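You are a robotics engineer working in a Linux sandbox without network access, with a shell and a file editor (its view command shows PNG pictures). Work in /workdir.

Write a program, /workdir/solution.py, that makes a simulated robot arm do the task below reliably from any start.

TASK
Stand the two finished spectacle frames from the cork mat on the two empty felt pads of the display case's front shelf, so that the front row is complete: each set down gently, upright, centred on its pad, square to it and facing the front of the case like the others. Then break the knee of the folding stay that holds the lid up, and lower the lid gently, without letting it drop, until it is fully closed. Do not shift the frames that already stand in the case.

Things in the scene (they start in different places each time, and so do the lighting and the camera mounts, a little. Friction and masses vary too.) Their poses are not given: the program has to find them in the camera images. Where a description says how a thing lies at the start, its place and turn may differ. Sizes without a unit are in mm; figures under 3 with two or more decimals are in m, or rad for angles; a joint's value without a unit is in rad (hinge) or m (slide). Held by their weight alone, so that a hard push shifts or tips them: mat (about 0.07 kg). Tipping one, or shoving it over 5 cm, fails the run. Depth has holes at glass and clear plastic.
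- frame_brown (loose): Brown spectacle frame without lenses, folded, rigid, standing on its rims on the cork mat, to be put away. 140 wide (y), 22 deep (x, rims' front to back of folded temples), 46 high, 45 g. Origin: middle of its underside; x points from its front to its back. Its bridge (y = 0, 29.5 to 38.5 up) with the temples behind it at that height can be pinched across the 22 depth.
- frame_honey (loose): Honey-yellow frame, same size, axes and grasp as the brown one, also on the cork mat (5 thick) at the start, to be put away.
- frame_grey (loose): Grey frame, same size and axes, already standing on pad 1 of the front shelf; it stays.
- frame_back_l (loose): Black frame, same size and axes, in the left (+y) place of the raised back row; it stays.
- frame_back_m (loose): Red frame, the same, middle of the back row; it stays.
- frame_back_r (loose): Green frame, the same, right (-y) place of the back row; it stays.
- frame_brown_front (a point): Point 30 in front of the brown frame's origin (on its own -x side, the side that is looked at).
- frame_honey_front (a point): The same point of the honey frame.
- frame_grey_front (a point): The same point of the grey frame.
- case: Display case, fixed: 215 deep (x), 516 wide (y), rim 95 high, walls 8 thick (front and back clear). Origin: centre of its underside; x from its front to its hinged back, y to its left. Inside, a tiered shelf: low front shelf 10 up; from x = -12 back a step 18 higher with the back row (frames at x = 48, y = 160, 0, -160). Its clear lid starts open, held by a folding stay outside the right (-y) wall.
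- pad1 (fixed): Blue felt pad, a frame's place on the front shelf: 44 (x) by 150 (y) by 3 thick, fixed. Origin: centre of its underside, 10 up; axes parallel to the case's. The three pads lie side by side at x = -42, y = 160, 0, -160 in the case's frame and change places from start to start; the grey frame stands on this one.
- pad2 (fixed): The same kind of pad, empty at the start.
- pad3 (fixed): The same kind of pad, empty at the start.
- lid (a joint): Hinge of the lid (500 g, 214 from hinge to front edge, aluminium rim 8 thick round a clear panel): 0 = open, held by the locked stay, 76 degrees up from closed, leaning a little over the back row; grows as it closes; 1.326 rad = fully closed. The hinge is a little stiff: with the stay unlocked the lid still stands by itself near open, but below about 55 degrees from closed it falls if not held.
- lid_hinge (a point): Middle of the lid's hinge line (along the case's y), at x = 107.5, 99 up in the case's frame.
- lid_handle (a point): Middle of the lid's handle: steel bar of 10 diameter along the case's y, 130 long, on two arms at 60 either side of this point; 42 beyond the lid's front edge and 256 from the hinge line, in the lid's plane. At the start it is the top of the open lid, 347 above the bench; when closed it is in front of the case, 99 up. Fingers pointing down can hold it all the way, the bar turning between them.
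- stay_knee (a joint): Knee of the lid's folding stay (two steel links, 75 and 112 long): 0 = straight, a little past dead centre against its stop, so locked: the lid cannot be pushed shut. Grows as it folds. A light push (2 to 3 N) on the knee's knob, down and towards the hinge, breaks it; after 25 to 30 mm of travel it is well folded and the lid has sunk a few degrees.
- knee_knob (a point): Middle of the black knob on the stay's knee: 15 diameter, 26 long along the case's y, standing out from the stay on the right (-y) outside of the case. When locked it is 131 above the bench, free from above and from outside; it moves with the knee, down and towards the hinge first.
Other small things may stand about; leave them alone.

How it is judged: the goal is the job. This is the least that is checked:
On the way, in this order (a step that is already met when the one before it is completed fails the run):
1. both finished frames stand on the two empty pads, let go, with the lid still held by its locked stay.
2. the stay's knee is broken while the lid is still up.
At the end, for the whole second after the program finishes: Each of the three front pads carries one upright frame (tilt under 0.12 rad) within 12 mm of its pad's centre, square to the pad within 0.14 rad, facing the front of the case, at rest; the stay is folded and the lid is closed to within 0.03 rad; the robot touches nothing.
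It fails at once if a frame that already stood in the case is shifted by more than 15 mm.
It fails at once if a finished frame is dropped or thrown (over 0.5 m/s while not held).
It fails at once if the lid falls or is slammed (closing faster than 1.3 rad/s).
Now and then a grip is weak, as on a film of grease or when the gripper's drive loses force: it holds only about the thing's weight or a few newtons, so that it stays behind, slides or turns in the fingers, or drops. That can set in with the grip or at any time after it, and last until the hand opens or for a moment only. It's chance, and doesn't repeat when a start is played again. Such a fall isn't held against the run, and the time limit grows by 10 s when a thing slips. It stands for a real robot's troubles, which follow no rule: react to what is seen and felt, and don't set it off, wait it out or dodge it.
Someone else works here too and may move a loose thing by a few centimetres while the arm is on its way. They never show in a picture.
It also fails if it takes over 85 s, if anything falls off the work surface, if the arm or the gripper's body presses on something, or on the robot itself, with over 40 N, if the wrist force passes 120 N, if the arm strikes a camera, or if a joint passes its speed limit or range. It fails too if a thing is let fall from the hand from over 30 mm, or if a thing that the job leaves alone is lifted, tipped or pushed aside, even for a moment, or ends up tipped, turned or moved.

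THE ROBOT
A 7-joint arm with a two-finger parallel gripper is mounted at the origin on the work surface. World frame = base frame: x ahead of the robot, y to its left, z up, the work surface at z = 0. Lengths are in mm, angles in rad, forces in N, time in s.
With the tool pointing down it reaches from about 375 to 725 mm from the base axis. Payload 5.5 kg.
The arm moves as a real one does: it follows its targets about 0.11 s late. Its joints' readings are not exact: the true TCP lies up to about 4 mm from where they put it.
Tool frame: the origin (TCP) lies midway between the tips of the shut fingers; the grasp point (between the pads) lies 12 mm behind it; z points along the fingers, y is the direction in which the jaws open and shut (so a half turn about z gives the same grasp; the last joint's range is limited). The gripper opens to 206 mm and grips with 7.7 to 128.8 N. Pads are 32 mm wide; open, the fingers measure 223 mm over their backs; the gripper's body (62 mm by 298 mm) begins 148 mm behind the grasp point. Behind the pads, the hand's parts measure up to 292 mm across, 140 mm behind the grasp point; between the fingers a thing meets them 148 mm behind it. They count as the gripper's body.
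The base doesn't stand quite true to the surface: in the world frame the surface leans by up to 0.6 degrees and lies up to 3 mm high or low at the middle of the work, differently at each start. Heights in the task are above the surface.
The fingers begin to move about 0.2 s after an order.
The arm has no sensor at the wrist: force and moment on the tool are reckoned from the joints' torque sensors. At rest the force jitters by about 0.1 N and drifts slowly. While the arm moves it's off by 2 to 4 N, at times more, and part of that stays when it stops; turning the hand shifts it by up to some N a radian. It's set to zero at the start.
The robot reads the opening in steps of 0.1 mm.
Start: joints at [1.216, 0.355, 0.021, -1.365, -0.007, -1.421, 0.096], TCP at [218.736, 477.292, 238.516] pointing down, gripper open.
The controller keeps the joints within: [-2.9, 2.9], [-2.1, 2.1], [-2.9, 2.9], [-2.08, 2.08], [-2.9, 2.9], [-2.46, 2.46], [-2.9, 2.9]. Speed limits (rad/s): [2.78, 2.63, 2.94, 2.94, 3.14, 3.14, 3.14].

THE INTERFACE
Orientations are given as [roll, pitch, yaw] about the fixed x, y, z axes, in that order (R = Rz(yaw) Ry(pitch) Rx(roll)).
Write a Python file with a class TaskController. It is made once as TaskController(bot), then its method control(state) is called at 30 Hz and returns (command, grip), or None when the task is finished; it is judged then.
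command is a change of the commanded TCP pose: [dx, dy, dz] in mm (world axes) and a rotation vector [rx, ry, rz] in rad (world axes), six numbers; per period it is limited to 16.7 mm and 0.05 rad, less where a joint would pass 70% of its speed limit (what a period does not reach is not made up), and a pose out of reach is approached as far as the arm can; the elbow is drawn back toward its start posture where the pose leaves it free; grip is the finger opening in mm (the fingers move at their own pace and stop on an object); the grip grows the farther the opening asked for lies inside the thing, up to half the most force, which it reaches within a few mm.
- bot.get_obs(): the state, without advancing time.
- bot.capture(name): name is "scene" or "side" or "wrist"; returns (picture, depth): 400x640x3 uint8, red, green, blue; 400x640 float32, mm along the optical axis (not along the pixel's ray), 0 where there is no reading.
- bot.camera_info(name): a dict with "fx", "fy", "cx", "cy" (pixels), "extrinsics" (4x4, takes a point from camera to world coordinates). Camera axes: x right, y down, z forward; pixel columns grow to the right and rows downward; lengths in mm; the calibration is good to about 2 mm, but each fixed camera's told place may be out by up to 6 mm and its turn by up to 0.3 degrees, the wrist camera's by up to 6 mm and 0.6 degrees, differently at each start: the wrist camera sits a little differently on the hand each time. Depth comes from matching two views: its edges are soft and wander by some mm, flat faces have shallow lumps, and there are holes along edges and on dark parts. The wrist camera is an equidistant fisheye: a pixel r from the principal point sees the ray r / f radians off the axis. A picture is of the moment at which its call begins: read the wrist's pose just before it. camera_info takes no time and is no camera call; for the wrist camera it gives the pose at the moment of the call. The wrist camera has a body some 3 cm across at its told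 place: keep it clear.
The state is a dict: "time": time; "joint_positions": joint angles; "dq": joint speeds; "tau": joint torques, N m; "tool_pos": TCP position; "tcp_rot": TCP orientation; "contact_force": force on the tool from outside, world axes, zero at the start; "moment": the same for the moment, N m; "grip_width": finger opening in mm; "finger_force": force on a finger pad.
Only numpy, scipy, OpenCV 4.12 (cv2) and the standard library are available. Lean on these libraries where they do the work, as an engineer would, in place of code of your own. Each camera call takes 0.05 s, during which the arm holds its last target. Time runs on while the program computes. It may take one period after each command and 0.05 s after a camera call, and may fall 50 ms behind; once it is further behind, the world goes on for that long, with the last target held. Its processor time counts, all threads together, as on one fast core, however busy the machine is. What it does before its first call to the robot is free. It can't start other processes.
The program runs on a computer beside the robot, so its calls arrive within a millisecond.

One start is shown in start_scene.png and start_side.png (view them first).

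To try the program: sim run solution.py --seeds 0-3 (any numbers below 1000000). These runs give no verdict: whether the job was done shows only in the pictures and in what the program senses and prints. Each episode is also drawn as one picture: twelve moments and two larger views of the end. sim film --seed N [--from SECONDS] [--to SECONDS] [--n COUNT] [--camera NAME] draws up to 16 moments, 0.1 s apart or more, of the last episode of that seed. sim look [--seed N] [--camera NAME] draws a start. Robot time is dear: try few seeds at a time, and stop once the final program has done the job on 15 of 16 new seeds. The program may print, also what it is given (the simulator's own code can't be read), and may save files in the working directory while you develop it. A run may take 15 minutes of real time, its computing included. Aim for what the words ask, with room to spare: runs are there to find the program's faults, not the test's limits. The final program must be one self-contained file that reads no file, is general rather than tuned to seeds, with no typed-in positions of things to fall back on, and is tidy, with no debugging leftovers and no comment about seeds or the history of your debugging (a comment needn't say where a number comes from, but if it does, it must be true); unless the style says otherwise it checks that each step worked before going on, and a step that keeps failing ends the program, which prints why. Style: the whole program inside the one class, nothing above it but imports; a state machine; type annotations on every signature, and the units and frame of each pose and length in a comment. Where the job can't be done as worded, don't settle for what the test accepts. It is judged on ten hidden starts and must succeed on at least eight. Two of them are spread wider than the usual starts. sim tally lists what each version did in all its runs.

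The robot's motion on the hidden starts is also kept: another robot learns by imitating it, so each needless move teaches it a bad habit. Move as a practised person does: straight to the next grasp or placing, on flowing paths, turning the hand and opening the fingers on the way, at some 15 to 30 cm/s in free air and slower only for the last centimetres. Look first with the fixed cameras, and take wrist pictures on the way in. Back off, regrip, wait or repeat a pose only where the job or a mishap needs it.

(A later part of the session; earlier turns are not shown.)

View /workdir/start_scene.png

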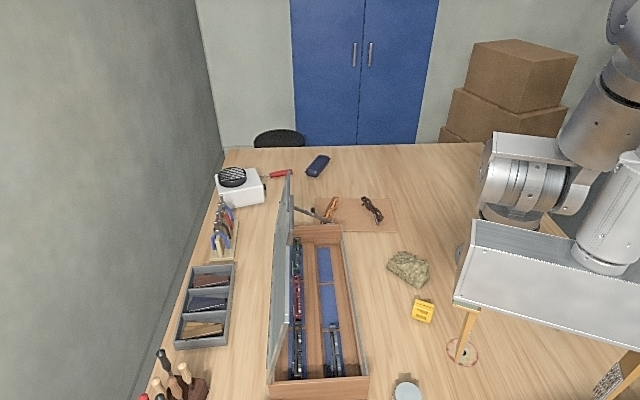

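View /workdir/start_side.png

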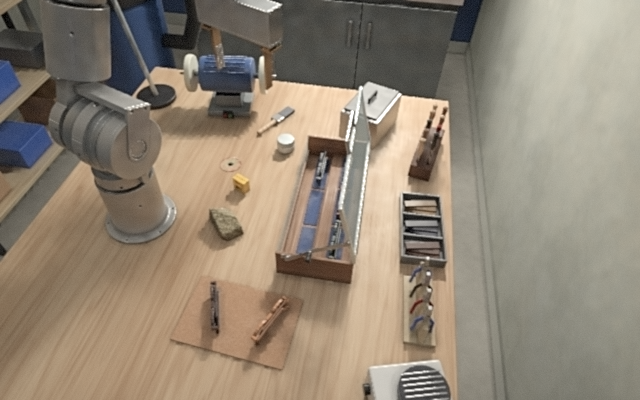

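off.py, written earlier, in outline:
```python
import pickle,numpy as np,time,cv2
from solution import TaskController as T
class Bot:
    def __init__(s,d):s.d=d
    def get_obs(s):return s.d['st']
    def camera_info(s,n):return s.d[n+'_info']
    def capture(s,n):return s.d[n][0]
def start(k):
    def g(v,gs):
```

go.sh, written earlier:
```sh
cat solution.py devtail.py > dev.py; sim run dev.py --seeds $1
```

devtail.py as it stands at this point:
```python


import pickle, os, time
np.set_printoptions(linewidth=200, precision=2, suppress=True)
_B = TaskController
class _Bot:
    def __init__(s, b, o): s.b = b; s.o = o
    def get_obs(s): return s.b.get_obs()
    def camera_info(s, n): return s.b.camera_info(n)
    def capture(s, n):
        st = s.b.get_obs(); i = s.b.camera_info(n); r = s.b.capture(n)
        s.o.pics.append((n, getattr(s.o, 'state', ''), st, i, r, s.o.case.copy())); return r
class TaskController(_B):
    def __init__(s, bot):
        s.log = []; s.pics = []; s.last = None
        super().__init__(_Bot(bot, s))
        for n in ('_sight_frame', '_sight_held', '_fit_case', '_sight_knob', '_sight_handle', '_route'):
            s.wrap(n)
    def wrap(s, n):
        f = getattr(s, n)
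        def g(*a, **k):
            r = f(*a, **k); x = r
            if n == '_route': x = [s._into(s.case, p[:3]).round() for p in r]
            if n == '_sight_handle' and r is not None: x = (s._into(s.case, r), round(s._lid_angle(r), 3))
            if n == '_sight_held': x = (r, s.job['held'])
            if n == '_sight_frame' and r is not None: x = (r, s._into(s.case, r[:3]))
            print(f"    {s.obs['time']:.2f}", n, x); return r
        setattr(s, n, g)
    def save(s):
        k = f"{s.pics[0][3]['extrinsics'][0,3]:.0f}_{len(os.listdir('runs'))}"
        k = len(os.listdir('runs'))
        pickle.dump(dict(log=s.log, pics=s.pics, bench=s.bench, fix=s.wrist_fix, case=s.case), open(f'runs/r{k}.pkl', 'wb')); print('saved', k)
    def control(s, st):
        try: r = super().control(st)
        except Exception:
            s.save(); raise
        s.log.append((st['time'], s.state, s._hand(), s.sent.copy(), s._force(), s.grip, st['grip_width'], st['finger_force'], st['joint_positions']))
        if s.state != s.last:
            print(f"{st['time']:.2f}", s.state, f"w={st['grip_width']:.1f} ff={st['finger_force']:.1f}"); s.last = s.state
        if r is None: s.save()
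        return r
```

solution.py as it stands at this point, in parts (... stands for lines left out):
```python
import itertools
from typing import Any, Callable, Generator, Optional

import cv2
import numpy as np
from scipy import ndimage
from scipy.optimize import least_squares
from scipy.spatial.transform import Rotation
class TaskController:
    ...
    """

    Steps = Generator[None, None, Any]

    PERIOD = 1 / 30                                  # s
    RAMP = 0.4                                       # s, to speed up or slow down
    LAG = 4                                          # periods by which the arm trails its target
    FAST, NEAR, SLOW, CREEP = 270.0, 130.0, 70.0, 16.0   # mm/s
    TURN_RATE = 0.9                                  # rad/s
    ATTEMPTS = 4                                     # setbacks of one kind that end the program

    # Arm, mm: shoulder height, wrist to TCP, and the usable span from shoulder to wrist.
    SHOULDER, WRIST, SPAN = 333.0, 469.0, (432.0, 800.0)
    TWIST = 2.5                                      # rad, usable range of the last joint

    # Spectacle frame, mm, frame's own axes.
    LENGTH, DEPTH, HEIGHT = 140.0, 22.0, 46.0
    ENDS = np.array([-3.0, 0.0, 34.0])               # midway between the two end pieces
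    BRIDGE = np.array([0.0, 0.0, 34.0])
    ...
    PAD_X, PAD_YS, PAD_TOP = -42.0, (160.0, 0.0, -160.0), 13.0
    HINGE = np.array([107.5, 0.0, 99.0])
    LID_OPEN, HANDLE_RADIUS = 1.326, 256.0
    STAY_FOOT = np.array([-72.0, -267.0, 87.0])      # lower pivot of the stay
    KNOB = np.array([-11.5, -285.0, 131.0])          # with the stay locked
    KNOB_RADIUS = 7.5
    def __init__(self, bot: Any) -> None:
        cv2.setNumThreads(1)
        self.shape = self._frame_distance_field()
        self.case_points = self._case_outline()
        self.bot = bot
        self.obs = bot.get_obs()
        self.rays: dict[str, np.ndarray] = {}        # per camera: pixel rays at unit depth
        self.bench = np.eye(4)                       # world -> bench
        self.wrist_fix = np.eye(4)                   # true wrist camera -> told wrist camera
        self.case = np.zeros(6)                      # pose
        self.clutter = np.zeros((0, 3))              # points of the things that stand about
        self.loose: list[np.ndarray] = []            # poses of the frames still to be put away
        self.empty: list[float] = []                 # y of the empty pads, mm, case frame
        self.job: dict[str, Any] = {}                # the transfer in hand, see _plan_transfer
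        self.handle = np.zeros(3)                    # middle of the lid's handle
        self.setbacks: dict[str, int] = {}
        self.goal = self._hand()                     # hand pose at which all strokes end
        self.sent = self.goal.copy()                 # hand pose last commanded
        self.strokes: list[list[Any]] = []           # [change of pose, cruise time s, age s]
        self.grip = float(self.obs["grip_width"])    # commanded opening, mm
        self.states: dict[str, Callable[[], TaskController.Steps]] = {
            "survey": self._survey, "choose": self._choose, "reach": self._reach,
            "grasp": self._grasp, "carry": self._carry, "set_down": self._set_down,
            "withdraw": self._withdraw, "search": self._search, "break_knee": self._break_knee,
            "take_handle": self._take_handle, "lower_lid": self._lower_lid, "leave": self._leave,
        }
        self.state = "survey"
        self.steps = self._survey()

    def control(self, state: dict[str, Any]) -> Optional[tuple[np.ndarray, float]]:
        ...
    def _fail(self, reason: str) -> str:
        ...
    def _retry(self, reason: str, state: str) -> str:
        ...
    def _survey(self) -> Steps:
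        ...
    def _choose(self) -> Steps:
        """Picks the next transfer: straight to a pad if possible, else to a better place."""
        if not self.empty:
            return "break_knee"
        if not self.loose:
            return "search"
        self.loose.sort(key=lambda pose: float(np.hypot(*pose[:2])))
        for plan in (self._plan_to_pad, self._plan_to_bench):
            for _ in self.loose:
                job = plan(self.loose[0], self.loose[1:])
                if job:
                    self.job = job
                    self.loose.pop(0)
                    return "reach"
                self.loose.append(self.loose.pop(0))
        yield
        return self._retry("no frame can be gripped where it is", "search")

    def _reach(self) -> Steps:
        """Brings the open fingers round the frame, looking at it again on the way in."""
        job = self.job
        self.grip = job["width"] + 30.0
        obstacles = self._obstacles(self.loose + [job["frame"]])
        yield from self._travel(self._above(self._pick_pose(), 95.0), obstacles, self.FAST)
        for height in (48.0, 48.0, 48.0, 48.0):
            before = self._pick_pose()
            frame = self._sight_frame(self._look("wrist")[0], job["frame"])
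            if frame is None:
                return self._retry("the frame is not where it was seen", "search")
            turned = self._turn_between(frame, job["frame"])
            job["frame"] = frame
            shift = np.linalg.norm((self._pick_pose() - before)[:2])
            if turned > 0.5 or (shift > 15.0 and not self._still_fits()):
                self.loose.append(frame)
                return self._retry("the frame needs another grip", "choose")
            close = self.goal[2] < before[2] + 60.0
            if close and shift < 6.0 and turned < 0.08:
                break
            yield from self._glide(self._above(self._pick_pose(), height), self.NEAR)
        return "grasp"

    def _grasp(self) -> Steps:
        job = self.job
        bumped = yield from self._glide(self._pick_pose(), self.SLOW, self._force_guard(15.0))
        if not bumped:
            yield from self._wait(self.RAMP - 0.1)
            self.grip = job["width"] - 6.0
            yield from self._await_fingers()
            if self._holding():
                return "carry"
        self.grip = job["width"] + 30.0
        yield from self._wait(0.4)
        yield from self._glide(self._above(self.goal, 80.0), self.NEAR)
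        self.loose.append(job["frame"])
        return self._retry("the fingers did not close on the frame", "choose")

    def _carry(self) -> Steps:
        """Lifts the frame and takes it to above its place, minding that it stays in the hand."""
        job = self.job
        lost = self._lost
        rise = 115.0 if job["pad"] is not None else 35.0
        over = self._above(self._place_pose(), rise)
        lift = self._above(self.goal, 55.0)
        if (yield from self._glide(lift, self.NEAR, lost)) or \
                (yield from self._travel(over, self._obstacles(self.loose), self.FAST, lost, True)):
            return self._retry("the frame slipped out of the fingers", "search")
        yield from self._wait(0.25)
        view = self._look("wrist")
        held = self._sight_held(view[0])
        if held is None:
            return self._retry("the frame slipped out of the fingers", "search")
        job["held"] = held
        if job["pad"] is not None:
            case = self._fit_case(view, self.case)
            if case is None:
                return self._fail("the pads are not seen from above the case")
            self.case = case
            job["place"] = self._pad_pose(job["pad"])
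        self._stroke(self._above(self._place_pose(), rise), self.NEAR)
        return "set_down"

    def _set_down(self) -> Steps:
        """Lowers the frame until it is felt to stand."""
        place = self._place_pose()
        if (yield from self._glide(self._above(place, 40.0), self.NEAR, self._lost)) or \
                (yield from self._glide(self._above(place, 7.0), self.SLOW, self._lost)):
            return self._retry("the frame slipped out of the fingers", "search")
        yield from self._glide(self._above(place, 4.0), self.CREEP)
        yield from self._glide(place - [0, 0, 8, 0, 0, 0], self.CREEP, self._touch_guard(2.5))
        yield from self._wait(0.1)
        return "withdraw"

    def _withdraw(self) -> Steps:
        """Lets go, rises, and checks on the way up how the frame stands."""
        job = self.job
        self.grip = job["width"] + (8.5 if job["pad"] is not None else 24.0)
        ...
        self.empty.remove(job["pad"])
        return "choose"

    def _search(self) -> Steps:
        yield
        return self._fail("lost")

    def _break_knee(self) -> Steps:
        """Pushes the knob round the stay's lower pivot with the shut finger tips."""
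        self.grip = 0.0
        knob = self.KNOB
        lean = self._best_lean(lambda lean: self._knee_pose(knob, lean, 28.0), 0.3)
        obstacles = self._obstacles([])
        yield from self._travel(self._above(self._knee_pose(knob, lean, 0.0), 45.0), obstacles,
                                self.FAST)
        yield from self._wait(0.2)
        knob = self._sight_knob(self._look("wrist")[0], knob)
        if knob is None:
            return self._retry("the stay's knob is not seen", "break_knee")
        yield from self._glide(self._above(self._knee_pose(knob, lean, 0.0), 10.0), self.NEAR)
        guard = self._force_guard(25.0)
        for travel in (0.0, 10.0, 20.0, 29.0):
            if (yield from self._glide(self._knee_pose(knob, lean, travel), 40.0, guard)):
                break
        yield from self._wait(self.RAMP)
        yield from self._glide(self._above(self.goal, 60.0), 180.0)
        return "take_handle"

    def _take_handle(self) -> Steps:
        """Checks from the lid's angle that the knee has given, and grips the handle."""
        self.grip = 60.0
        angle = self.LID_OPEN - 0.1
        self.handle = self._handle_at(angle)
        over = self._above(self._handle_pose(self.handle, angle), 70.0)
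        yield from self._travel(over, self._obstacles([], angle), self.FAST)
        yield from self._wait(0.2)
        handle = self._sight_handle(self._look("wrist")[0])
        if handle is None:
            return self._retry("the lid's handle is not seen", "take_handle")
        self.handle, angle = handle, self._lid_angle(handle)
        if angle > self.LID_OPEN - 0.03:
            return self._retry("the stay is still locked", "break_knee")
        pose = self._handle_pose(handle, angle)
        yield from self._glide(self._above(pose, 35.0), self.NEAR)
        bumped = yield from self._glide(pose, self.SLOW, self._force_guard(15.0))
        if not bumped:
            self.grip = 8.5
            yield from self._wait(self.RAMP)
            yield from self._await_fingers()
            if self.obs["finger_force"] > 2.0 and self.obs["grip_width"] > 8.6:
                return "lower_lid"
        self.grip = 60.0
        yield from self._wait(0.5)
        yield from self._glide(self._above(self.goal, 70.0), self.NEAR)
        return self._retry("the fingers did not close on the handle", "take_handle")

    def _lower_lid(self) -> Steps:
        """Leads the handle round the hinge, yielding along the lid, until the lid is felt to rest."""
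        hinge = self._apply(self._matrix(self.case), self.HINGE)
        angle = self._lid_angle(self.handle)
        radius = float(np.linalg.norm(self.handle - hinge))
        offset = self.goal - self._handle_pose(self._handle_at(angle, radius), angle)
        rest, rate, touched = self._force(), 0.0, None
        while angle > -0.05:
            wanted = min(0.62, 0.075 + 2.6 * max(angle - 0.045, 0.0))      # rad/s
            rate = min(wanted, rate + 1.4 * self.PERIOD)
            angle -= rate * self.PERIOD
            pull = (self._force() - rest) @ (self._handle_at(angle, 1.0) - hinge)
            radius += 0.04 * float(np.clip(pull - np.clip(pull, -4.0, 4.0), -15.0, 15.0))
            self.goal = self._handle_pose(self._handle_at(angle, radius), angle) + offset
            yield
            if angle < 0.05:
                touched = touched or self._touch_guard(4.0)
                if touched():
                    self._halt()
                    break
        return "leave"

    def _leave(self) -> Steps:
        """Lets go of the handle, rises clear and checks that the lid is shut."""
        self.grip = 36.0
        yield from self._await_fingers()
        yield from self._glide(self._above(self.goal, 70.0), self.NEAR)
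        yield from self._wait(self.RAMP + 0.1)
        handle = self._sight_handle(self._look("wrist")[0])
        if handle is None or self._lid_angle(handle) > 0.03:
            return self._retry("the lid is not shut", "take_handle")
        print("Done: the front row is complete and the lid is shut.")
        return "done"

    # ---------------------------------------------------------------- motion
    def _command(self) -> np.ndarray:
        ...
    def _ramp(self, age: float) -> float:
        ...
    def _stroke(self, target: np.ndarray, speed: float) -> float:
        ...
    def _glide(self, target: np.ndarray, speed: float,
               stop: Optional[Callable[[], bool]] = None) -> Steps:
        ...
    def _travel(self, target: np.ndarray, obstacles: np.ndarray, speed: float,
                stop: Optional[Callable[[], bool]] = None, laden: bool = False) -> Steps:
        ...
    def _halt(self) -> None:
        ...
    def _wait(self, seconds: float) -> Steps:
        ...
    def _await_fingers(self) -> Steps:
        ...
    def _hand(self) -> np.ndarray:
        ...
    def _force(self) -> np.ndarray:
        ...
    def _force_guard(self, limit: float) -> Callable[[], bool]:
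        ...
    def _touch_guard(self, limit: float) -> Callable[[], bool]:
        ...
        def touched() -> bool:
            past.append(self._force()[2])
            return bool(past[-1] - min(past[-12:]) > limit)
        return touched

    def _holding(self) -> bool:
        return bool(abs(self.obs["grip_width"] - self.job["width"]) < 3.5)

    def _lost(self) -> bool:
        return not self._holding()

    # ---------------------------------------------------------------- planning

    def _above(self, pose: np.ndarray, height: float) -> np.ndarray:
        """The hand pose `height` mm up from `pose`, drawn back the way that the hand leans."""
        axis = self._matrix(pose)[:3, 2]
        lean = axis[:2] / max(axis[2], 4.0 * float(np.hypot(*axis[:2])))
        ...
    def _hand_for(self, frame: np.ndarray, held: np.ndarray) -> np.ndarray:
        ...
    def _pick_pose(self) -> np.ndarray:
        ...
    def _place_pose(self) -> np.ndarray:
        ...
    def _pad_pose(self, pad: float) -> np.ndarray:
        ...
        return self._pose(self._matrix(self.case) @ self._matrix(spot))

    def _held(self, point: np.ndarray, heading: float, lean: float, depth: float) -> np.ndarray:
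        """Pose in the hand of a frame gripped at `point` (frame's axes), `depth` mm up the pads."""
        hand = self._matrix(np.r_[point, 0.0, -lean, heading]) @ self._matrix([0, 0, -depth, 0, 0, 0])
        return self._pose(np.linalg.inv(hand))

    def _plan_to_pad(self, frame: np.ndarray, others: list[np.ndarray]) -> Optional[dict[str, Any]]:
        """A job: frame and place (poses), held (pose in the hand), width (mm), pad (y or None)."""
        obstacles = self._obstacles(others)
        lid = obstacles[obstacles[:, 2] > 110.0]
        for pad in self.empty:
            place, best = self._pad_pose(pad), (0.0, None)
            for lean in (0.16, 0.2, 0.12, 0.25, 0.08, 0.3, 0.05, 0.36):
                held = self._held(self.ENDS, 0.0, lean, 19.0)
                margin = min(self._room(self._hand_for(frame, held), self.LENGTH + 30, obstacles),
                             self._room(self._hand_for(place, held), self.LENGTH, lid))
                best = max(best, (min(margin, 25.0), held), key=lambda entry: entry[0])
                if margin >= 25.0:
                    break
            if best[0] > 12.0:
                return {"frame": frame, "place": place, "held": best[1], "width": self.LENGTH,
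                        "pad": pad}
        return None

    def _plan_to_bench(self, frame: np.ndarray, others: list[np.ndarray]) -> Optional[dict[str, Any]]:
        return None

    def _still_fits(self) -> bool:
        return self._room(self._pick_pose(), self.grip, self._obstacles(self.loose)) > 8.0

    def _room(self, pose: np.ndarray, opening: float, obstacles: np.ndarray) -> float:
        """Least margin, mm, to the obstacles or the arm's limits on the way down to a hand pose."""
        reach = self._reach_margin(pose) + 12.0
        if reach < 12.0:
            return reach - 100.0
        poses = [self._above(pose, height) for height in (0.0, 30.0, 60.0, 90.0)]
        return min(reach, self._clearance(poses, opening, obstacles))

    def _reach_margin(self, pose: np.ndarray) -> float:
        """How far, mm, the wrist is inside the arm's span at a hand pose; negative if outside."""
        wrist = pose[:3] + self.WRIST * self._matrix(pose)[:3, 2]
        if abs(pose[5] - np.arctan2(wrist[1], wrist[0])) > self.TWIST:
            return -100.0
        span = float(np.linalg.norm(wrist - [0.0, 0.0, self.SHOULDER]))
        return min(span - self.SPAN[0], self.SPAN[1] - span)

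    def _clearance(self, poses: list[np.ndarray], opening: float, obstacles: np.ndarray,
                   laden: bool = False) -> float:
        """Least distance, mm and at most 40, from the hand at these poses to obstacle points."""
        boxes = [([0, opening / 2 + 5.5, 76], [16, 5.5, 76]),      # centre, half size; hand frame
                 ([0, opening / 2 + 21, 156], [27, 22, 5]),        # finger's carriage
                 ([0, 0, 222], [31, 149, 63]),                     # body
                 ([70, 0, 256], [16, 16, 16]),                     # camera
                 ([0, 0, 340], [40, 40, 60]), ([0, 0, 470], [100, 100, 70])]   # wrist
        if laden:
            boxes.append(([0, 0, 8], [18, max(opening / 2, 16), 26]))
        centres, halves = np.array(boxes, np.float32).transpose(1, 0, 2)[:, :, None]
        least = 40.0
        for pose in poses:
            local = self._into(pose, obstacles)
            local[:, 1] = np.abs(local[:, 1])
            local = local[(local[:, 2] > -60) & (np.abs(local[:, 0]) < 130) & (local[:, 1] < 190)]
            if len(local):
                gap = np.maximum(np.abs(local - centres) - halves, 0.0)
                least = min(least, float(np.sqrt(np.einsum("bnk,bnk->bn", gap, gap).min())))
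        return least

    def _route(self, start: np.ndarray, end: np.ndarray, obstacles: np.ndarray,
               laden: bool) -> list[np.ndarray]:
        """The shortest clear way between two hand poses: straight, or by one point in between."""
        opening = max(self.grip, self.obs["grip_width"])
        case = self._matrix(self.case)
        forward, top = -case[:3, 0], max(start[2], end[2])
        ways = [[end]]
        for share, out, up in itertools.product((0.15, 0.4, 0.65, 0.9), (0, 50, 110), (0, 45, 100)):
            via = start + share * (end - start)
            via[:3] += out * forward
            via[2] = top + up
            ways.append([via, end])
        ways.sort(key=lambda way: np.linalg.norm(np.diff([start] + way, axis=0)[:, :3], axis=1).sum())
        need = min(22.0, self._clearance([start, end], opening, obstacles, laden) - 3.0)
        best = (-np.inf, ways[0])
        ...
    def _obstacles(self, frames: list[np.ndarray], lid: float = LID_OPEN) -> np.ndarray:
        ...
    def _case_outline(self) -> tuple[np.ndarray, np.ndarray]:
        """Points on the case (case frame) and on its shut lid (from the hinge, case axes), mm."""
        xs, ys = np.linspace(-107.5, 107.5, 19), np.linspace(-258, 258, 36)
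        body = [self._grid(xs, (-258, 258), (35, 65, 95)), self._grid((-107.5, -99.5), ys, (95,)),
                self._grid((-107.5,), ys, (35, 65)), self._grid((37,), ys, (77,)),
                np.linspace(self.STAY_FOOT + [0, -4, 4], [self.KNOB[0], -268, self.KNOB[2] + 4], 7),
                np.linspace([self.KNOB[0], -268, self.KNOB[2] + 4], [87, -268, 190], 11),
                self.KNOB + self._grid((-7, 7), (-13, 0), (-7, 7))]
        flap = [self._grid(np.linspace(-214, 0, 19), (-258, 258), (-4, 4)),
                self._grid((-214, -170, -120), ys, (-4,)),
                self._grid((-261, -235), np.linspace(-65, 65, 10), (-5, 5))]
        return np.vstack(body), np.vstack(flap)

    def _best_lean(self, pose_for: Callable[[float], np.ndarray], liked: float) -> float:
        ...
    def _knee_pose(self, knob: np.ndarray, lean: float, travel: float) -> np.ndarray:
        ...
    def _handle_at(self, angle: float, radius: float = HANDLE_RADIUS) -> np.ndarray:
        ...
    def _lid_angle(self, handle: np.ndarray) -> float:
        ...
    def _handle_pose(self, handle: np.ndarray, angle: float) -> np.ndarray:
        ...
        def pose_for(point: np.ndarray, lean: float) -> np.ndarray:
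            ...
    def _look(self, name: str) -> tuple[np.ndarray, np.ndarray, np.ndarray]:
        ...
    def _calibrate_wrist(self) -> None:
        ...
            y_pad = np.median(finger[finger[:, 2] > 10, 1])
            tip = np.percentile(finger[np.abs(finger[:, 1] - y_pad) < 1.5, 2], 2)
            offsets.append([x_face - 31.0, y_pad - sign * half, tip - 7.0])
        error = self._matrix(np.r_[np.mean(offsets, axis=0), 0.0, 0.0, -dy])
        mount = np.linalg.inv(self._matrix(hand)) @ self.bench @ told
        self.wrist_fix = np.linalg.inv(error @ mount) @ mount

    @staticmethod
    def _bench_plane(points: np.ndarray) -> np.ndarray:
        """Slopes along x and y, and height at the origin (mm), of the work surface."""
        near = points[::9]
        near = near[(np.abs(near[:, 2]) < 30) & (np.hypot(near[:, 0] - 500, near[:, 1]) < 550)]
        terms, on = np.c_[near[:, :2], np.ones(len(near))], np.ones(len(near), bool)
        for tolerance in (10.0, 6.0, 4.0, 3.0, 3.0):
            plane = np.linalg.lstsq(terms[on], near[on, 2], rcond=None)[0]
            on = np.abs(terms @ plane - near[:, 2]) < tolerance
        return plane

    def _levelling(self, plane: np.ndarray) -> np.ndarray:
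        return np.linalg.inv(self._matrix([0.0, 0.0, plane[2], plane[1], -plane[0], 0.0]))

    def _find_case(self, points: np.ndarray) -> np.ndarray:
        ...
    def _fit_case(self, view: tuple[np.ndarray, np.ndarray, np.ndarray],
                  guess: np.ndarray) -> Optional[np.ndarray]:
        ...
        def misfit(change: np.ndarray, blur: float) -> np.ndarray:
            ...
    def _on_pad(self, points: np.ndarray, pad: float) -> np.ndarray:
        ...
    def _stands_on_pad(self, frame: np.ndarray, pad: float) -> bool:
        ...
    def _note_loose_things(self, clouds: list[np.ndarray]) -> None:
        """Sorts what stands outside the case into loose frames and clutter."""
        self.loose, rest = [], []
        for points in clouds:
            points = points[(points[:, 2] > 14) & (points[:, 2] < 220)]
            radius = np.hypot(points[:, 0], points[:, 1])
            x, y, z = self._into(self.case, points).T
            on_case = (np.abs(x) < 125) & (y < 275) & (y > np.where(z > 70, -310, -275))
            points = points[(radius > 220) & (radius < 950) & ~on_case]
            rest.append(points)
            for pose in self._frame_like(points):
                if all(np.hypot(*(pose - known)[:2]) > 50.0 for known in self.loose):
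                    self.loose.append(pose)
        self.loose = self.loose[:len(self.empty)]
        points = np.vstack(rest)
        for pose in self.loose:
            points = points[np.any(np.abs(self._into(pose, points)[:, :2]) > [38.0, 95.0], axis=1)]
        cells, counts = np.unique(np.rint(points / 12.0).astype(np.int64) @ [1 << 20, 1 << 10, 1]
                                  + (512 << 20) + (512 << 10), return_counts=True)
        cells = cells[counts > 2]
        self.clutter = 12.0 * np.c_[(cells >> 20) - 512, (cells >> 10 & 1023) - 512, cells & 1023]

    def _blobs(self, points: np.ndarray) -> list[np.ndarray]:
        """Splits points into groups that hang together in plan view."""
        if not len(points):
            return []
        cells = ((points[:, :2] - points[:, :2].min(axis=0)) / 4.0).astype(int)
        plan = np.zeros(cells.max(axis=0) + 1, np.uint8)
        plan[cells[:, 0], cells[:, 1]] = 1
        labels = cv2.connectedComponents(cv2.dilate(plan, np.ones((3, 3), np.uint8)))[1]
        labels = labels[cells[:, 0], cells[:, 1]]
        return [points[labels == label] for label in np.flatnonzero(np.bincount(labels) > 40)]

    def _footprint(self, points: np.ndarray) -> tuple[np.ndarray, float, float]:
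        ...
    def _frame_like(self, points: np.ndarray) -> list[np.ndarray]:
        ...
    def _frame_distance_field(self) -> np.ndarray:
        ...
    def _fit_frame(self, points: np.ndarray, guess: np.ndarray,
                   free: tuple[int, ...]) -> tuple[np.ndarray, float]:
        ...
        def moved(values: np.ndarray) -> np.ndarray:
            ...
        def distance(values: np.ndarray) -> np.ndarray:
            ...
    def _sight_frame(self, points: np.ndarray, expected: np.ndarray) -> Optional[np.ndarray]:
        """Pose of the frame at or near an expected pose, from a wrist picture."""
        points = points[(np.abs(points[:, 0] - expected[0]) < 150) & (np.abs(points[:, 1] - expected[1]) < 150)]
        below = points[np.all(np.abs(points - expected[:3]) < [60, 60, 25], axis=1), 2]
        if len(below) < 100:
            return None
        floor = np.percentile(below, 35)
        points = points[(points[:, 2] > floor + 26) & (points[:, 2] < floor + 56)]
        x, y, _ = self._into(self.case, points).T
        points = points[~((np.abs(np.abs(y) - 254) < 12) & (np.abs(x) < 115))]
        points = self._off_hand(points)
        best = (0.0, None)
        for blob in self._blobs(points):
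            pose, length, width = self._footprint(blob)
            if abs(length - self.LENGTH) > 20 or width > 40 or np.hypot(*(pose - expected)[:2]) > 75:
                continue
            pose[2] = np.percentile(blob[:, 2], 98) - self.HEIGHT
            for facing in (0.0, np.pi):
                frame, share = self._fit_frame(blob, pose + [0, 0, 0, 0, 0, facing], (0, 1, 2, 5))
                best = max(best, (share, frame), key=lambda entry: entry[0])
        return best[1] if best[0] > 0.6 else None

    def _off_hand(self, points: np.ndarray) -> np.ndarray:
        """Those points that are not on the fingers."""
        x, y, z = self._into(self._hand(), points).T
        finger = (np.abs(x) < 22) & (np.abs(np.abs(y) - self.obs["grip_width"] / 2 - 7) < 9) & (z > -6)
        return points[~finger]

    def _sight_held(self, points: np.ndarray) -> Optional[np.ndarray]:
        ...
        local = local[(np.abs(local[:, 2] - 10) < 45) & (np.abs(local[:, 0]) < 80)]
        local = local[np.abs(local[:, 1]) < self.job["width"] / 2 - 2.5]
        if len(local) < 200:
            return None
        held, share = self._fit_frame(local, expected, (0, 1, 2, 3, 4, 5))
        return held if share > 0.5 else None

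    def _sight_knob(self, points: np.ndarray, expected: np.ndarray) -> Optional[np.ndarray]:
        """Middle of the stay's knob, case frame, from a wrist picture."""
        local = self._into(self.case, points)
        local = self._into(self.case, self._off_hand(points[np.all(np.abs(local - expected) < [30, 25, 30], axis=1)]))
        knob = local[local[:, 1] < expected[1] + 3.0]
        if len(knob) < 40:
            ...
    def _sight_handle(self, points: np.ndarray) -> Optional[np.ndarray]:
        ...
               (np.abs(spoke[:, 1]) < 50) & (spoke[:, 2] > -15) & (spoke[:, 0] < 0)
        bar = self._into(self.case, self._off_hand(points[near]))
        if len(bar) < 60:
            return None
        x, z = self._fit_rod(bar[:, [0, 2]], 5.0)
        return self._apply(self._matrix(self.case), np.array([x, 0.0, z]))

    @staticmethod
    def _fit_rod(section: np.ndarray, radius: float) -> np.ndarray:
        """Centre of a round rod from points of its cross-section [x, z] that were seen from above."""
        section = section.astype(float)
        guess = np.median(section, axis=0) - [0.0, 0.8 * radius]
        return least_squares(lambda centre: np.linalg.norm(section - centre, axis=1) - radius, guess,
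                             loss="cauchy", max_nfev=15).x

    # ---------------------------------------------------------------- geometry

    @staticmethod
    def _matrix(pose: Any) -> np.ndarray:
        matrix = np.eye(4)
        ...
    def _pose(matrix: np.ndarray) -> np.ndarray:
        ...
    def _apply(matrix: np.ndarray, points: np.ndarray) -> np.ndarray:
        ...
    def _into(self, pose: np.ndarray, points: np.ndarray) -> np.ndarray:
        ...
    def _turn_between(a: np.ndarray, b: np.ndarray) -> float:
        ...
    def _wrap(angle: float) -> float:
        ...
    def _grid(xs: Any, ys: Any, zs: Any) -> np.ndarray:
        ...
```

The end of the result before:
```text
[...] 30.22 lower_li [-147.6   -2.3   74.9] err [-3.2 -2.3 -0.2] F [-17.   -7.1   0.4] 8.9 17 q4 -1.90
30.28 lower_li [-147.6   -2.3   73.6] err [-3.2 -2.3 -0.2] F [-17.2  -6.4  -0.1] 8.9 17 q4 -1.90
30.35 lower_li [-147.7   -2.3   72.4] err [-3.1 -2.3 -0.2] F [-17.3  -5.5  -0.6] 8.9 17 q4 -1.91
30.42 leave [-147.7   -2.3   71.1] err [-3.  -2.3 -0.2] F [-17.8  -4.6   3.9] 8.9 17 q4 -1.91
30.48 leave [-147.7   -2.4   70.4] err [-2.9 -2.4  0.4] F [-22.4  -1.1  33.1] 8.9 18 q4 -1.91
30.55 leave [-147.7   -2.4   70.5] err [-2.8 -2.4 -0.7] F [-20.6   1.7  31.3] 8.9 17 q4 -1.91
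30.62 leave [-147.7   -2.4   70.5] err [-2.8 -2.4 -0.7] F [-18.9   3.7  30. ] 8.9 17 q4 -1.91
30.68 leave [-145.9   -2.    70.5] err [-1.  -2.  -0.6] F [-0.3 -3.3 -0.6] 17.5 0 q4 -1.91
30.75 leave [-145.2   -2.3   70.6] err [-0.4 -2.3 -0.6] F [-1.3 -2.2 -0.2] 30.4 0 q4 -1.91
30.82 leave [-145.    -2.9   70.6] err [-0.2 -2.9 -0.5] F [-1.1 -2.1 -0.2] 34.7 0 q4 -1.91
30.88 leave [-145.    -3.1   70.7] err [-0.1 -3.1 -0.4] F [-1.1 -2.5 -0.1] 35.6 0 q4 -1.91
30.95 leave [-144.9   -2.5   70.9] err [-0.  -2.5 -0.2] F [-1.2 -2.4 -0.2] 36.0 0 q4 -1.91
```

```bash
cd /workdir; cat > ed.py <<'E'
import re
class Ed:
    def __init__(s): s.s=open('solution.py').read()
    def r(s,a,b):
        assert s.s.count(a)==1,(s.s.count(a),a)
        s.s=s.s.replace(a,b)
    def f(s,name,new):
        m=re.search(r'(    @staticmethod\n)?    def '+name+r'\(.*?\n(?=\n    (def |@|# ---)|\Z)',s.s,re.S);assert m,name
        s.s=s.s[:m.start()]+new.strip('\n')+'\n'+s.s[m.end():] if new else s.s[:m.start()]+s.s[m.end()+1:]
    def w(s): open('solution.py','w').write(s.s)
E
python3 - <<'E'
from ed import Ed
e=Ed()
e.r("270.0, 130.0, 70.0, 16.0 ","270.0, 130.0, 70.0, 6.0 ")
e.r("(432.0, 800.0)","(440.0, 800.0)")
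e.r("""        self.loose: list""","""        self.floor = np.zeros((0, 3))                # points of the bench and of flat things on it
        self.loose: list""")
e.r("""        self.handle = np.zeros(3) ""","""        self.leans = [0.0, 0.0]                      # of the hand at the shut and open lid, rad
        self.handle = np.zeros(3) """)
e.r("""        self.grip = job["width"] + 30.0
        obstacles""","""        self.grip = job["opening"]
        obstacles""")
e.r("""job["width"] - 6.0""","""job["width"] - 1.4""")
e.r("""        self.grip = job["width"] + 30.0
        yield from self._wait(0.4)""","""        self.grip = job["opening"]
        yield from self._wait(0.4)""")
e.r("""            job["place"] = self._pad_pose(job["pad"])
""","""            job["place"] = self._pad_pose(job["pad"])
        else:
            job["place"][2] = self._floor_height(view[0], job["place"])
""")
e.f('_set_down','''
    def _set_down(self) -> Steps:
        """Lowers the frame until it is felt to stand."""
        place = self._place_pose()
        for height, speed in ((40.0, self.NEAR), (6.0, self.SLOW), (3.5, 20.0)):
            if (yield from self._glide(self._above(place, height), speed, self._lost)):
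                return self._retry("the frame slipped out of the fingers", "search")
        yield from self._glide(place - [0, 0, 6, 0, 0, 0], self.CREEP, self._touch_guard(2.0))
        return "withdraw"
''')
e.f('_break_knee','''
    def _break_knee(self) -> Steps:
        """Pushes the knob round the stay's lower pivot with the shut finger tips."""
        self.grip = 0.0
        lean = self._best_lean(lambda lean: self._knee_pose(lean, 29.0), 0.3)
        over = self._above(self._knee_pose(lean, 0.0), 45.0)
        yield from self._travel(over, self._obstacles([]), self.FAST)
        yield from self._wait(0.15)
        case = self._fit_case(self._look("wrist"), self.case)
        self.case = self.case if case is None else case
        yield from self._glide(self._above(self._knee_pose(lean, 0.0), 10.0), self.NEAR)
        guard = self._force_guard(25.0)
        for travel in (0.0, 10.0, 20.0, 29.0):
            if (yield from self._glide(self._knee_pose(lean, travel), 40.0, guard)):
                break
        yield from self._wait(self.RAMP - 0.1)
        yield from self._glide(self._above(self.goal, 60.0), 180.0)
        self.handle = self._handle_at(self.LID_OPEN - 0.09)
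        return "take_handle"
''')
e.f('_sight_knob','')
e.f('_knee_pose','''
    def _knee_pose(self, lean: float, travel: float) -> np.ndarray:
        """Hand pose with the tips on the knob after `travel` mm of its way round the stay's foot."""
        link = (self.KNOB - self.STAY_FOOT) * [1, 0, 1]
        knob = self.KNOB - link + Rotation.from_euler("y", travel / np.linalg.norm(link)).apply(link)
        tips = knob + self.KNOB_RADIUS * np.array([-np.sin(lean), 0.0, np.cos(lean)])
        return self._pose(self._matrix(self.case) @ self._matrix(np.r_[tips, 0.0, -lean, 0.0]))
''')
e.f('_handle_pose','''
    def _handle_pose(self, handle: np.ndarray, lean: Optional[float] = None) -> np.ndarray:
        """Hand pose with the jaws across the handle, leaning as suits the arm at that lid angle."""
        if lean is None:
            lean = float(np.interp(self._lid_angle(handle), (0.0, self.LID_OPEN), self.leans))
        pose = np.r_[handle, lean, 0.0, self.case[5] - np.pi / 2]
        pose[:3] -= 19.0 * self._matrix(pose)[:3, 2]
        return pose
''')
e.f('_take_handle','''
    def _take_handle(self) -> Steps:
        """Checks from the lid's angle that the knee has given, and brings the jaws round the handle."""
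        self.grip = 50.0
        self.leans = [self._best_lean(lambda lean: self._handle_pose(self._handle_at(angle), lean), liked)
                      for angle, liked in ((0.0, 0.0), (self.LID_OPEN, 0.26))]
        over = self._above(self._handle_pose(self.handle), 65.0)
        yield from self._travel(over, self._obstacles([], self._lid_angle(self.handle)), self.FAST)
        yield from self._wait(0.2)
        handle = self._sight_handle(self._look("wrist")[0])
        if handle is None:
            return self._retry("the lid's handle is not seen", "take_handle")
        self.handle = handle
        if self._lid_angle(handle) > self.LID_OPEN - 0.03:
            return self._retry("the stay is still locked", "break_knee")
        pose = self._handle_pose(handle)
        yield from self._glide(self._above(pose, 33.0), self.NEAR)
        if (yield from self._glide(pose, self.SLOW, self._force_guard(15.0))):
            yield from self._glide(self._above(self.goal, 60.0), self.NEAR)
            return self._retry("the fingers bumped into the lid", "take_handle")
        return "lower_lid"
''')
e.f('_lower_lid','''
    def _lower_lid(self) -> Steps:
        """Leads the handle round the hinge, yielding along the lid, until the lid is felt to rest."""
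        self.grip = 8.9
        yield from self._wait(0.3)
        rest = self._force()
        yield from self._await_fingers()
        if self.obs["finger_force"] < 1.0:
            self.grip = 50.0
            yield from self._glide(self._above(self.goal, 60.0), self.SLOW)
            return self._retry("the fingers did not close on the handle", "take_handle")
        hinge = self._apply(self._matrix(self.case), self.HINGE)
        angle, radius = self._lid_angle(self.handle), float(np.linalg.norm(self.handle - hinge))
        offset = self.goal - self._handle_pose(self._handle_at(angle, radius))
        rate, touched = 0.0, None                                        # rad/s
        while angle > -0.08:
            rate = min(0.62, 0.05 + 2.6 * max(angle - 0.02, 0.0), rate + 1.4 * self.PERIOD)
            angle -= rate * self.PERIOD
            pull = float((self._force() - rest) @ (self._handle_at(angle, 1.0) - hinge))
            give = 0.006 + 0.016 * np.cos(angle) ** 2                    # mm/N; the arm is stiffest in z
            radius += give * (pull - np.clip(pull, -2.5, 2.5))
            self.goal = self._handle_pose(self._handle_at(angle, radius)) + offset
            yield
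            if angle < 0.04:
                touched = touched or self._touch_guard(3.0)
                if touched():
                    self._halt()
                    break
        return "leave"
''')
e.r("""        if handle is None or self._lid_angle(handle) > 0.03:
""","""        if handle is None or self._lid_angle(handle) > 0.03:
            self.handle = self._handle_at(0.0) if handle is None else handle
""")
e.f('_holding','''
    def _lost(self) -> bool:
        """Whether the fingers, told to grip, have nothing of the frame's width between them."""
        spare = self.obs["grip_width"] - self.grip
        return bool(spare > 6.0 or (spare < 0.3 and self.obs["finger_force"] < 0.3))
''')
e.r('''
    def _lost(self) -> bool:
        return not self._holding()
''','')
e.r("if self._holding():","if not self._lost():")
e.f('_plan_to_pad','''
    def _plan_to_pad(self, frame: np.ndarray, others: list[np.ndarray]) -> Optional[dict[str, Any]]:
        """A job that takes a frame by its ends straight to a pad, if there is room for that.

        A job has: frame and place (poses), held (the frame's pose in the hand), width (gripped,
        mm), opening (of the fingers on the way in, mm) and pad (its y; None for the bench)."""
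        obstacles = self._obstacles(others)
        lid = obstacles[obstacles[:, 2] > 110.0]
        opening, allowance = self._opening(frame, self.LENGTH)
        for pad in self.empty:
            place, best = self._pad_pose(pad), (0.0, None)
            for lean in (0.16, 0.2, 0.12, 0.25, 0.08, 0.3, 0.05, 0.36, 0.02):
                held = self._held(self.ENDS, 0.0, lean, 19.0)
                margin = min(self._room(self._hand_for(frame, held), opening, obstacles, allowance),
                             self._room(self._hand_for(place, held), self.LENGTH, lid))
                best = max(best, (min(margin, 25.0), held), key=lambda entry: entry[0])
                if margin >= 25.0:
                    break
            if best[0] > self.ROOM:
                return {"frame": frame, "place": place, "held": best[1], "width": self.LENGTH,
                        "opening": opening, "pad": pad}
        return None
''')
e.f('_plan_to_bench','''
    def _plan_to_bench(self, frame: np.ndarray, others: list[np.ndarray]) -> Optional[dict[str, Any]]:
        """A job that stands a frame up on a clear, flat spot from which it can go to a pad."""
        obstacles = self._obstacles(others)
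        if self._upright(frame):
            grips = [(self._held(self.BRIDGE, heading, lean, 14.0), self.DEPTH)
                     for lean in (0.0, 0.25, -0.25) for heading in (-np.pi / 2, np.pi / 2)]
        else:
            leans = sorted(np.arange(-1.1, 1.11, 0.15), key=lambda lean: abs(lean))
            grips = [(self._held(self.ENDS, heading, lean, 6.0), self.LENGTH)
                     for lean in leans for heading in (0.0, np.pi)]
        jobs = []
        for held, width in grips:
            opening, allowance = self._opening(frame, width)
            pick = self._hand_for(frame, held)
            if self._matrix(pick)[2, 2] > 0.5 and \\
                    self._room(pick, opening, obstacles, allowance) > self.ROOM + 3.0:
                jobs.append({"frame": frame, "held": held, "width": width, "opening": opening,
                             "pad": None})
        for place in self._flat_spots(frame, obstacles) if jobs else []:
            for job in jobs:
                hand = self._hand_for(place, job["held"])
                if self._room(hand, job["width"] + 24.0, obstacles) > self.ROOM + 8.0:
                    if self._plan_to_pad(place, others):
                        return {**job, "place": place}
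                    break
        return None

    def _flat_spots(self, frame: np.ndarray, obstacles: np.ndarray) -> Iterator[np.ndarray]:
        """Poses near a frame's at which it could stand clear of everything, the handiest first."""
        yaws = self.case[5] + np.array([0.0, 0.7, -0.7, 1.4, -1.4])
        spots = self._grid(*[frame[axis] + np.arange(-240, 241, 30) for axis in (0, 1)], yaws)
        effort = np.hypot(*(spots[:, :2] - frame[:2]).T) + 40.0 * np.abs(self._wrap(spots[:, 2] - frame[5]))
        for x, y, yaw in spots[np.argsort(effort)]:
            spot = np.array([x, y, 0.0, 0.0, 0.0, yaw])
            if not 420.0 < np.hypot(x, y) < 700.0 or self._in_case(spot, 40.0) or \\
                    np.any(np.all(np.abs(self._into(spot, obstacles)) < [45, 110, 100], axis=1)):
                continue
            under = self.floor[np.all(np.abs(self._into(spot, self.floor)[:, :2]) < [30, 84], axis=1), 2]
            if len(under) > 35 and np.ptp(np.percentile(under, (4, 96))) < 2.8:
                spot[2] = np.median(under) + self.case[2]
                yield spot

    def _in_case(self, pose: np.ndarray, margin: float = 0.0) -> bool:
        return bool(np.all(np.abs(self._into(self.case, pose[:3])[:2]) < np.add([107.5, 258.0], margin)))

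    def _upright(self, frame: np.ndarray) -> bool:
        return bool(self._matrix(frame)[2, 2] > 0.95)

    def _opening(self, frame: np.ndarray, width: float) -> tuple[float, float]:
        """Finger opening for a grip `width` wide, and the room that may be forgone there, mm."""
        return (width + 9.0, self.ROOM - 1.0) if self._in_case(frame) else (width + 30.0, 0.0)
''')
e.f('_still_fits','''
    def _still_fits(self) -> bool:
        opening, allowance = self._opening(self.job["frame"], self.job["width"])
        return self._room(self._pick_pose(), opening, self._obstacles(self.loose), allowance) > self.ROOM - 3.0
''')
e.f('_room','''
    def _room(self, pose: np.ndarray, opening: float, obstacles: np.ndarray,
              allowance: float = 0.0) -> float:
        """Least margin, mm, to the obstacles or the arm's limits on the way down to a hand pose."""
        reach = self._reach_margin(pose)
        if reach < 0.0:
            return reach
        poses = [self._above(pose, height) for height in (0.0, 30.0, 60.0, 90.0)]
        return min(reach + self.ROOM, self._clearance(poses, opening, obstacles) + allowance)
''')
e.r("""    ATTEMPTS = 4 ""","""    ROOM = 12.0                                      # mm, least gap planned round the hand
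    ATTEMPTS = 4 """)
e.r("Generator, Optional","Generator, Iterator, Optional")
e.r("self._grid(xs, (-258, 258), (35, 65, 95))","self._grid(xs, (-258, -250, 250, 258), (35, 65, 95))")
e.r("""        self.loose, rest = [], []
""","""        self.loose, rest = [], []
        flat = clouds[0][(np.abs(clouds[0][:, 2]) < 14) & (np.hypot(*clouds[0][:, :2].T) < 800)]
        self.floor = self._cell_means(flat, [14.0, 14.0, 1e3], 6)
""")
i=e.s.index("        cells, counts = np.unique");j=e.s.index("    def _blobs")
e.s=e.s[:i]+'''        self.clutter = self._cell_means(points, [12.0, 12.0, 12.0], 3)

    @staticmethod
    def _cell_means(points: np.ndarray, size: list[float], least: int) -> np.ndarray:
        """The mean point of each grid cell (`size` in mm) that holds at least `least` points."""
        cells = np.rint(points / size).astype(np.int64) @ [1 << 20, 1 << 10, 1]
        _, member, counts = np.unique(cells, return_inverse=True, return_counts=True)
        sums = np.column_stack([np.bincount(member, points[:, axis]) for axis in range(3)])
        return (sums / counts[:, None])[counts >= least]

'''+e.s[j:]
e.r("""        below = points[np.all(np.abs(points - expected[:3]) < [60, 60, 25], axis=1), 2]
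        if len(below) < 100:
            return None
        floor = np.percentile(below, 35)
""","""        floor = self._floor_height(points, expected)
""")
e.r("""    def _off_hand(""",'''    @staticmethod
    def _floor_height(points: np.ndarray, pose: np.ndarray) -> float:
        """Height, mm, of what a frame stands on at this pose."""
        points = points[np.abs(points[:, 2] - pose[2]) < 18]
        below = points[np.hypot(*(points[:, :2] - pose[:2]).T) < 45, 2]
        return float(np.percentile(below, 40) if len(below) > 100 else pose[2])

    def _off_hand(''')
e.w()
E
sed -i "s/'_sight_knob', //" devtail.py
cat > off2.py <<'E'
from off import *
for k in range(8):
    b,c=start(k);c.control(b.get_obs());c.empty.pop(0)
    t=time.process_time();j=c._plan_to_pad(c.loose[0],[]);t1=time.process_time();j2=c._plan_to_bench(c.loose[0],[])
    print(k,j and j['held'],round(t1-t,3),j2,round(time.process_time()-t1,3))
E
OPENBLAS_NUM_THREADS=1 python3 off2.py
```

```text
0 None 0.007 {'frame': array([ 630.08, -213.5 ,    5.  ,    0.  ,    0.  ,   -0.32]), 'held': array([ -0.  ,   0.  , -20.  ,   0.  ,   0.  ,   1.57]), 'width': 22.0, 'opening': 52.0, 'pad': None, 'place': array([ 570.08, -243.5 ,    4.49,    0.  ,    0.  ,   -0.01])} 0.02
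1 [ -2.46   0.   -15.04   0.     0.16   0.  ] 0.001 {'frame': array([ 544.41, -341.6 ,    5.  ,    0.  ,    0.  ,   -0.42]), 'held': array([ -0.  ,   0.  , -20.  ,   0.  ,   0.  ,   1.57]), 'width': 22.0, 'opening': 52.0, 'pad': None, 'place': array([ 424.41, -311.6 ,    5.47,    0.  ,    0.  ,   -0.75])} 0.038
2 [ -1.09   0.   -15.11   0.     0.12   0.  ] 0.003 {'frame': array([ 533.82, -349.21,    5.  ,    0.  ,    0.  ,    0.2 ]), 'held': array([ -0.  ,   0.  , -20.  ,   0.  ,   0.  ,   1.57]), 'width': 22.0, 'opening': 52.0, 'pad': None, 'place': array([ 533.82, -349.21,    4.27,    0.  ,    0.  ,    0.01])} 0.006
3 [ -2.46   0.   -15.04   0.     0.16   0.  ] 0.001 {'frame': array([ 510.93, -354.65,    5.  ,    0.  ,    0.  ,   -0.35]), 'held': array([ -0.  ,   0.  , -20.  ,   0.  ,   0.  ,   1.57]), 'width': 22.0, 'opening': 52.0, 'pad': None, 'place': array([ 540.93, -324.65,    4.28,    0.  ,    0.  ,   -0.05])} 0.008
4 [ -2.46   0.   -15.04   0.     0.16   0.  ] 0.001 {'frame': array([ 513.66, -397.13,    5.  ,    0.  ,    0.  ,   -0.07]), 'held': array([ -0.  ,   0.  , -20.  ,   0.  ,   0.  ,   1.57]), 'width': 22.0, 'opening': 52.0, 'pad': None, 'place': array([ 453.66, -397.13,    3.76,    0.  ,    0.  ,   -0.04])} 0.01
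5 [ -2.46   0.   -15.04   0.     0.16   0.  ] 0.001 {'frame': array([ 544.76, -339.98,    5.  ,    0.  ,    0.  ,    0.36]), 'held': array([ -0.  ,   0.  , -20.  ,   0.  ,   0.  ,   1.57]), 'width': 22.0, 'opening': 52.0, 'pad': None, 'place': array([ 484.76, -309.98,    3.78,    0.  ,    0.  ,    1.37])} 0.024
6 [ -1.09   0.   -15.11   0.     0.12   0.  ] 0.002 {'frame': array([ 579.6 , -379.95,    5.  ,    0.  ,    0.  ,   -0.27]), 'held': array([ -0.  ,   0.  , -20.  ,   0.  ,   0.  ,   1.57]), 'width': 22.0, 'opening': 52.0, 'pad': None, 'place': array([ 519.6 , -379.95,    4.36,    0.  ,    0.  ,   -0.72])} 0.012
7 [ -1.09   0.   -15.11   0.     0.12   0.  ] 0.003 {'frame': array([ 467.51, -321.5 ,    5.  ,    0.  ,    0.  ,   -0.34]), 'held': array([ -8.41,   0.  , -18.94,  -0.25,   0.  ,  -1.57]), 'width': 22.0, 'opening': 52.0, 'pad': None, 'place': array([ 647.51, -261.5 ,   -0.85,    0.  ,    0.  ,   -0.77])} 0.105
```

```bash
cd /workdir; python3 - <<'E'
from ed import Ed
e=Ed()
e.r("""        local = local[(np.abs(local[:, 2] - 10) < 45) & (np.abs(local[:, 0]) < 80)]
        local = local[np.abs(local[:, 1]) < self.job["width"] / 2 - 2.5]
""","""        local = local[np.all(np.abs(self._into(expected, local) - self.BRIDGE) < [35, 80, 30], axis=1)]
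        local = local[(np.abs(local[:, 0]) > 22) | (np.abs(local[:, 1]) < self.job["width"] / 2 - 2.5)]
""")
e.r("""def _plan_to_pad(self, frame: np.ndarray, others: list[np.ndarray]) -> Optional[dict[str, Any]]:""","""def _plan_to_pad(self, frame: np.ndarray, others: list[np.ndarray],
                     need: float = ROOM) -> Optional[dict[str, Any]]:""")
e.r("if best[0] > self.ROOM:","if best[0] > need:")
e.r("self._plan_to_pad(place, others):","self._plan_to_pad(place, others, self.ROOM + 8.0):")
e.w()
E
bash go.sh 0-2 | grep -v _route
```

```text
seed 0: ran (4.5 s, 0.13 s of it while the program computed)
  peaks (forces smoothed over 0.04 s; joint_speed as a share of its limit): {'wrist_N': 3.15, 'joint_speed': 0.32}
  printed:
        0.10 _fit_case [586.07 173.76   0.38   0.     0.    -0.01]
        0.10 _fit_case [583.21 172.48  -0.74   0.     0.    -0.02]
    0.00 reach w=205.5 ff=0.0
        3.12 _sight_frame None
    Trying again: the frame is not where it was seen
    3.12 search w=170.0 ff=0.0
    Stopped in state 'search': lost
    3.20 failed w=170.0 ff=0.0
    saved 1
seed 1: ran (34.16 s, 0.16 s of it while the program computed)
  peaks (forces smoothed over 0.04 s; joint_speed as a share of its limit): {'wrist_N': 32.07, 'joint_speed': 0.53}
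  printed:
        0.10 _fit_case [600.1  100.05  -0.11   0.     0.    -0.04]
        0.10 _fit_case [600.97 102.5    0.19   0.     0.    -0.04]
    0.00 reach w=205.5 ff=0.0
        3.58 _sight_frame (array([ 363.56, -369.04,    5.04,    0.  ,    0.  ,   -0.35]), array([-219.78, -478.58,    5.01]))
        3.99 _sight_frame (array([ 363.81, -369.11,    5.8 ,    0.  ,    0.  ,   -0.34]), array([-219.53, -478.65,    5.76]))
    3.99 grasp w=170.0 ff=0.0
    5.54 carry w=139.4 ff=32.8
        8.71 _sight_held (array([ -2.06,   0.22, -13.52,   0.01,   0.16,  -0.01]), array([ -2.46,   0.  , -15.04,   0.  ,   0.16,   0.  ]))
        8.71 _fit_case [594.59  99.04   0.13   0.     0.    -0.04]
    8.71 set_down w=139.4 ff=33.8
    10.79 withdraw w=139.4 ff=33.7
        12.03 _sight_frame (array([559.67, 258.71,  13.9 ,   0.  ,   0.  ,  -0.05]), array([-41.39, 158.11,  13.78]))
    12.03 reach w=148.5 ff=0.0
        14.54 _sight_frame (array([ 510.26, -393.06,    5.12,    0.  ,    0.  ,   -0.06]), array([ -64.25, -495.13,    4.99]))
        14.96 _sight_frame (array([ 510.26, -392.77,    5.72,    0.  ,    0.  ,   -0.06]), array([ -64.26, -494.83,    5.59]))
    14.96 grasp w=170.0 ff=0.0
    16.48 carry w=139.5 ff=29.7
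        18.54 _sight_held (array([ -2.13,   0.3 , -13.78,   0.  ,   0.16,  -0.01]), array([ -2.46,   0.  , -15.04,   0.  ,   0.16,   0.  ]))
        18.54 _fit_case [595.8  102.16   0.07   0.     0.    -0.04]
    18.54 set_down w=139.4 ff=34.2
    20.56 withdraw w=139.4 ff=34.2
        21.79 _sight_frame (array([545.97, -54.22,  13.99,   0.  ,   0.  ,  -0.05]), array([ -43.61, -158.23,   13.91]))
    21.79 break_knee w=148.5 ff=0.0
        22.51 _fit_case None
    24.43 take_handle w=0.4 ff=0.0
        26.43 _sight_handle (array([ 26.06,  -0.  , 341.07]), 1.246)
    27.24 lower_lid w=50.0 ff=0.0
    31.27 leave w=9.1 ff=6.5
        32.81 _sight_handle (array([-148.23,    0.  ,   99.5 ]), 0.002)
    Done: the front row is complete and the lid is shut.
    32.81 done w=36.0 ff=0.0
    saved 2
seed 2: ran (35.91 s, 0.14 s of it while the program computed)
  peaks (forces smoothed over 0.04 s; joint_speed as a share of its limit): {'wrist_N': 37.88, 'joint_speed': 0.43}
  printed:
        0.10 _fit_case [505.78 199.05  -1.29   0.     0.    -0.06]
        0.10 _fit_case [497.61 201.68  -0.33   0.     0.    -0.05]
    0.00 reach w=205.5 ff=0.0
        3.36 _sight_frame (array([ 404.13, -316.6 ,    5.6 ,    0.  ,    0.  ,   -0.85]), array([ -68.96, -521.56,    6.41]))
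        3.77 _sight_frame (array([ 404.49, -317.16,    5.9 ,    0.  ,    0.  ,   -0.85]), array([ -68.56, -522.09,    6.71]))
    3.77 grasp w=170.0 ff=0.0
    5.33 carry w=139.4 ff=31.8
        8.72 _sight_held (array([ -1.11,  -0.03, -13.24,  -0.  ,   0.16,   0.01]), array([ -2.46,   0.  , -15.04,   0.  ,   0.16,   0.  ]))
        8.72 _fit_case [496.64 193.56  -1.78   0.     0.    -0.06]
    8.72 set_down w=139.3 ff=32.9
    10.71 withdraw w=139.3 ff=32.9
        11.91 _sight_frame (array([462.4 , 354.05,  11.73,   0.  ,   0.  ,  -0.04]), array([-43.34, 158.27,  13.51]))
    11.91 reach w=148.5 ff=0.0
        14.69 _sight_frame (array([ 533.83, -342.62,    5.25,    0.  ,    0.  ,   -0.44]), array([  67.69, -533.2 ,    7.03]))
        15.11 _sight_frame (array([ 534.26, -342.37,    5.41,    0.  ,    0.  ,   -0.42]), array([  68.1 , -532.92,    7.19]))
    15.11 grasp w=170.0 ff=0.0
    16.66 carry w=139.4 ff=30.6
        19.66 _sight_held (array([ -1.47,  -0.18, -12.72,  -0.01,   0.17,  -0.01]), array([ -2.46,   0.  , -15.04,   0.  ,   0.16,   0.  ]))
        19.66 _fit_case [496.5  194.03  -1.16   0.     0.    -0.06]
    19.66 set_down w=139.3 ff=31.9
    21.71 withdraw w=139.3 ff=31.9
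        22.94 _sight_frame (array([455.25, 197.89,  12.33,   0.  ,   0.  ,  -0.04]), array([-41.4 ,   1.45,  13.49]))
    22.94 break_knee w=148.5 ff=0.0
        24.19 _fit_case [498.28 194.91  -0.73   0.     0.    -0.06]
    26.11 take_handle w=0.4 ff=0.0
        28.11 _sight_handle (array([ 24.18,   0.  , 339.29]), 1.237)
    28.93 lower_lid w=50.0 ff=0.0
    33.02 leave w=9.1 ff=6.6
        34.56 _sight_handle (array([-150.39,    0.  ,   98.99]), -0.0)
    Done: the front row is complete and the lid is shut.
    34.56 done w=36.0 ff=0.0
    saved 3
seed 0 drawn, picture: /workdir/pics/film_13_0.png
seed 1 drawn, picture: /workdir/pics/film_13_1.png
seed 2 drawn, picture: /workdir/pics/film_13_2.png
3 run
```

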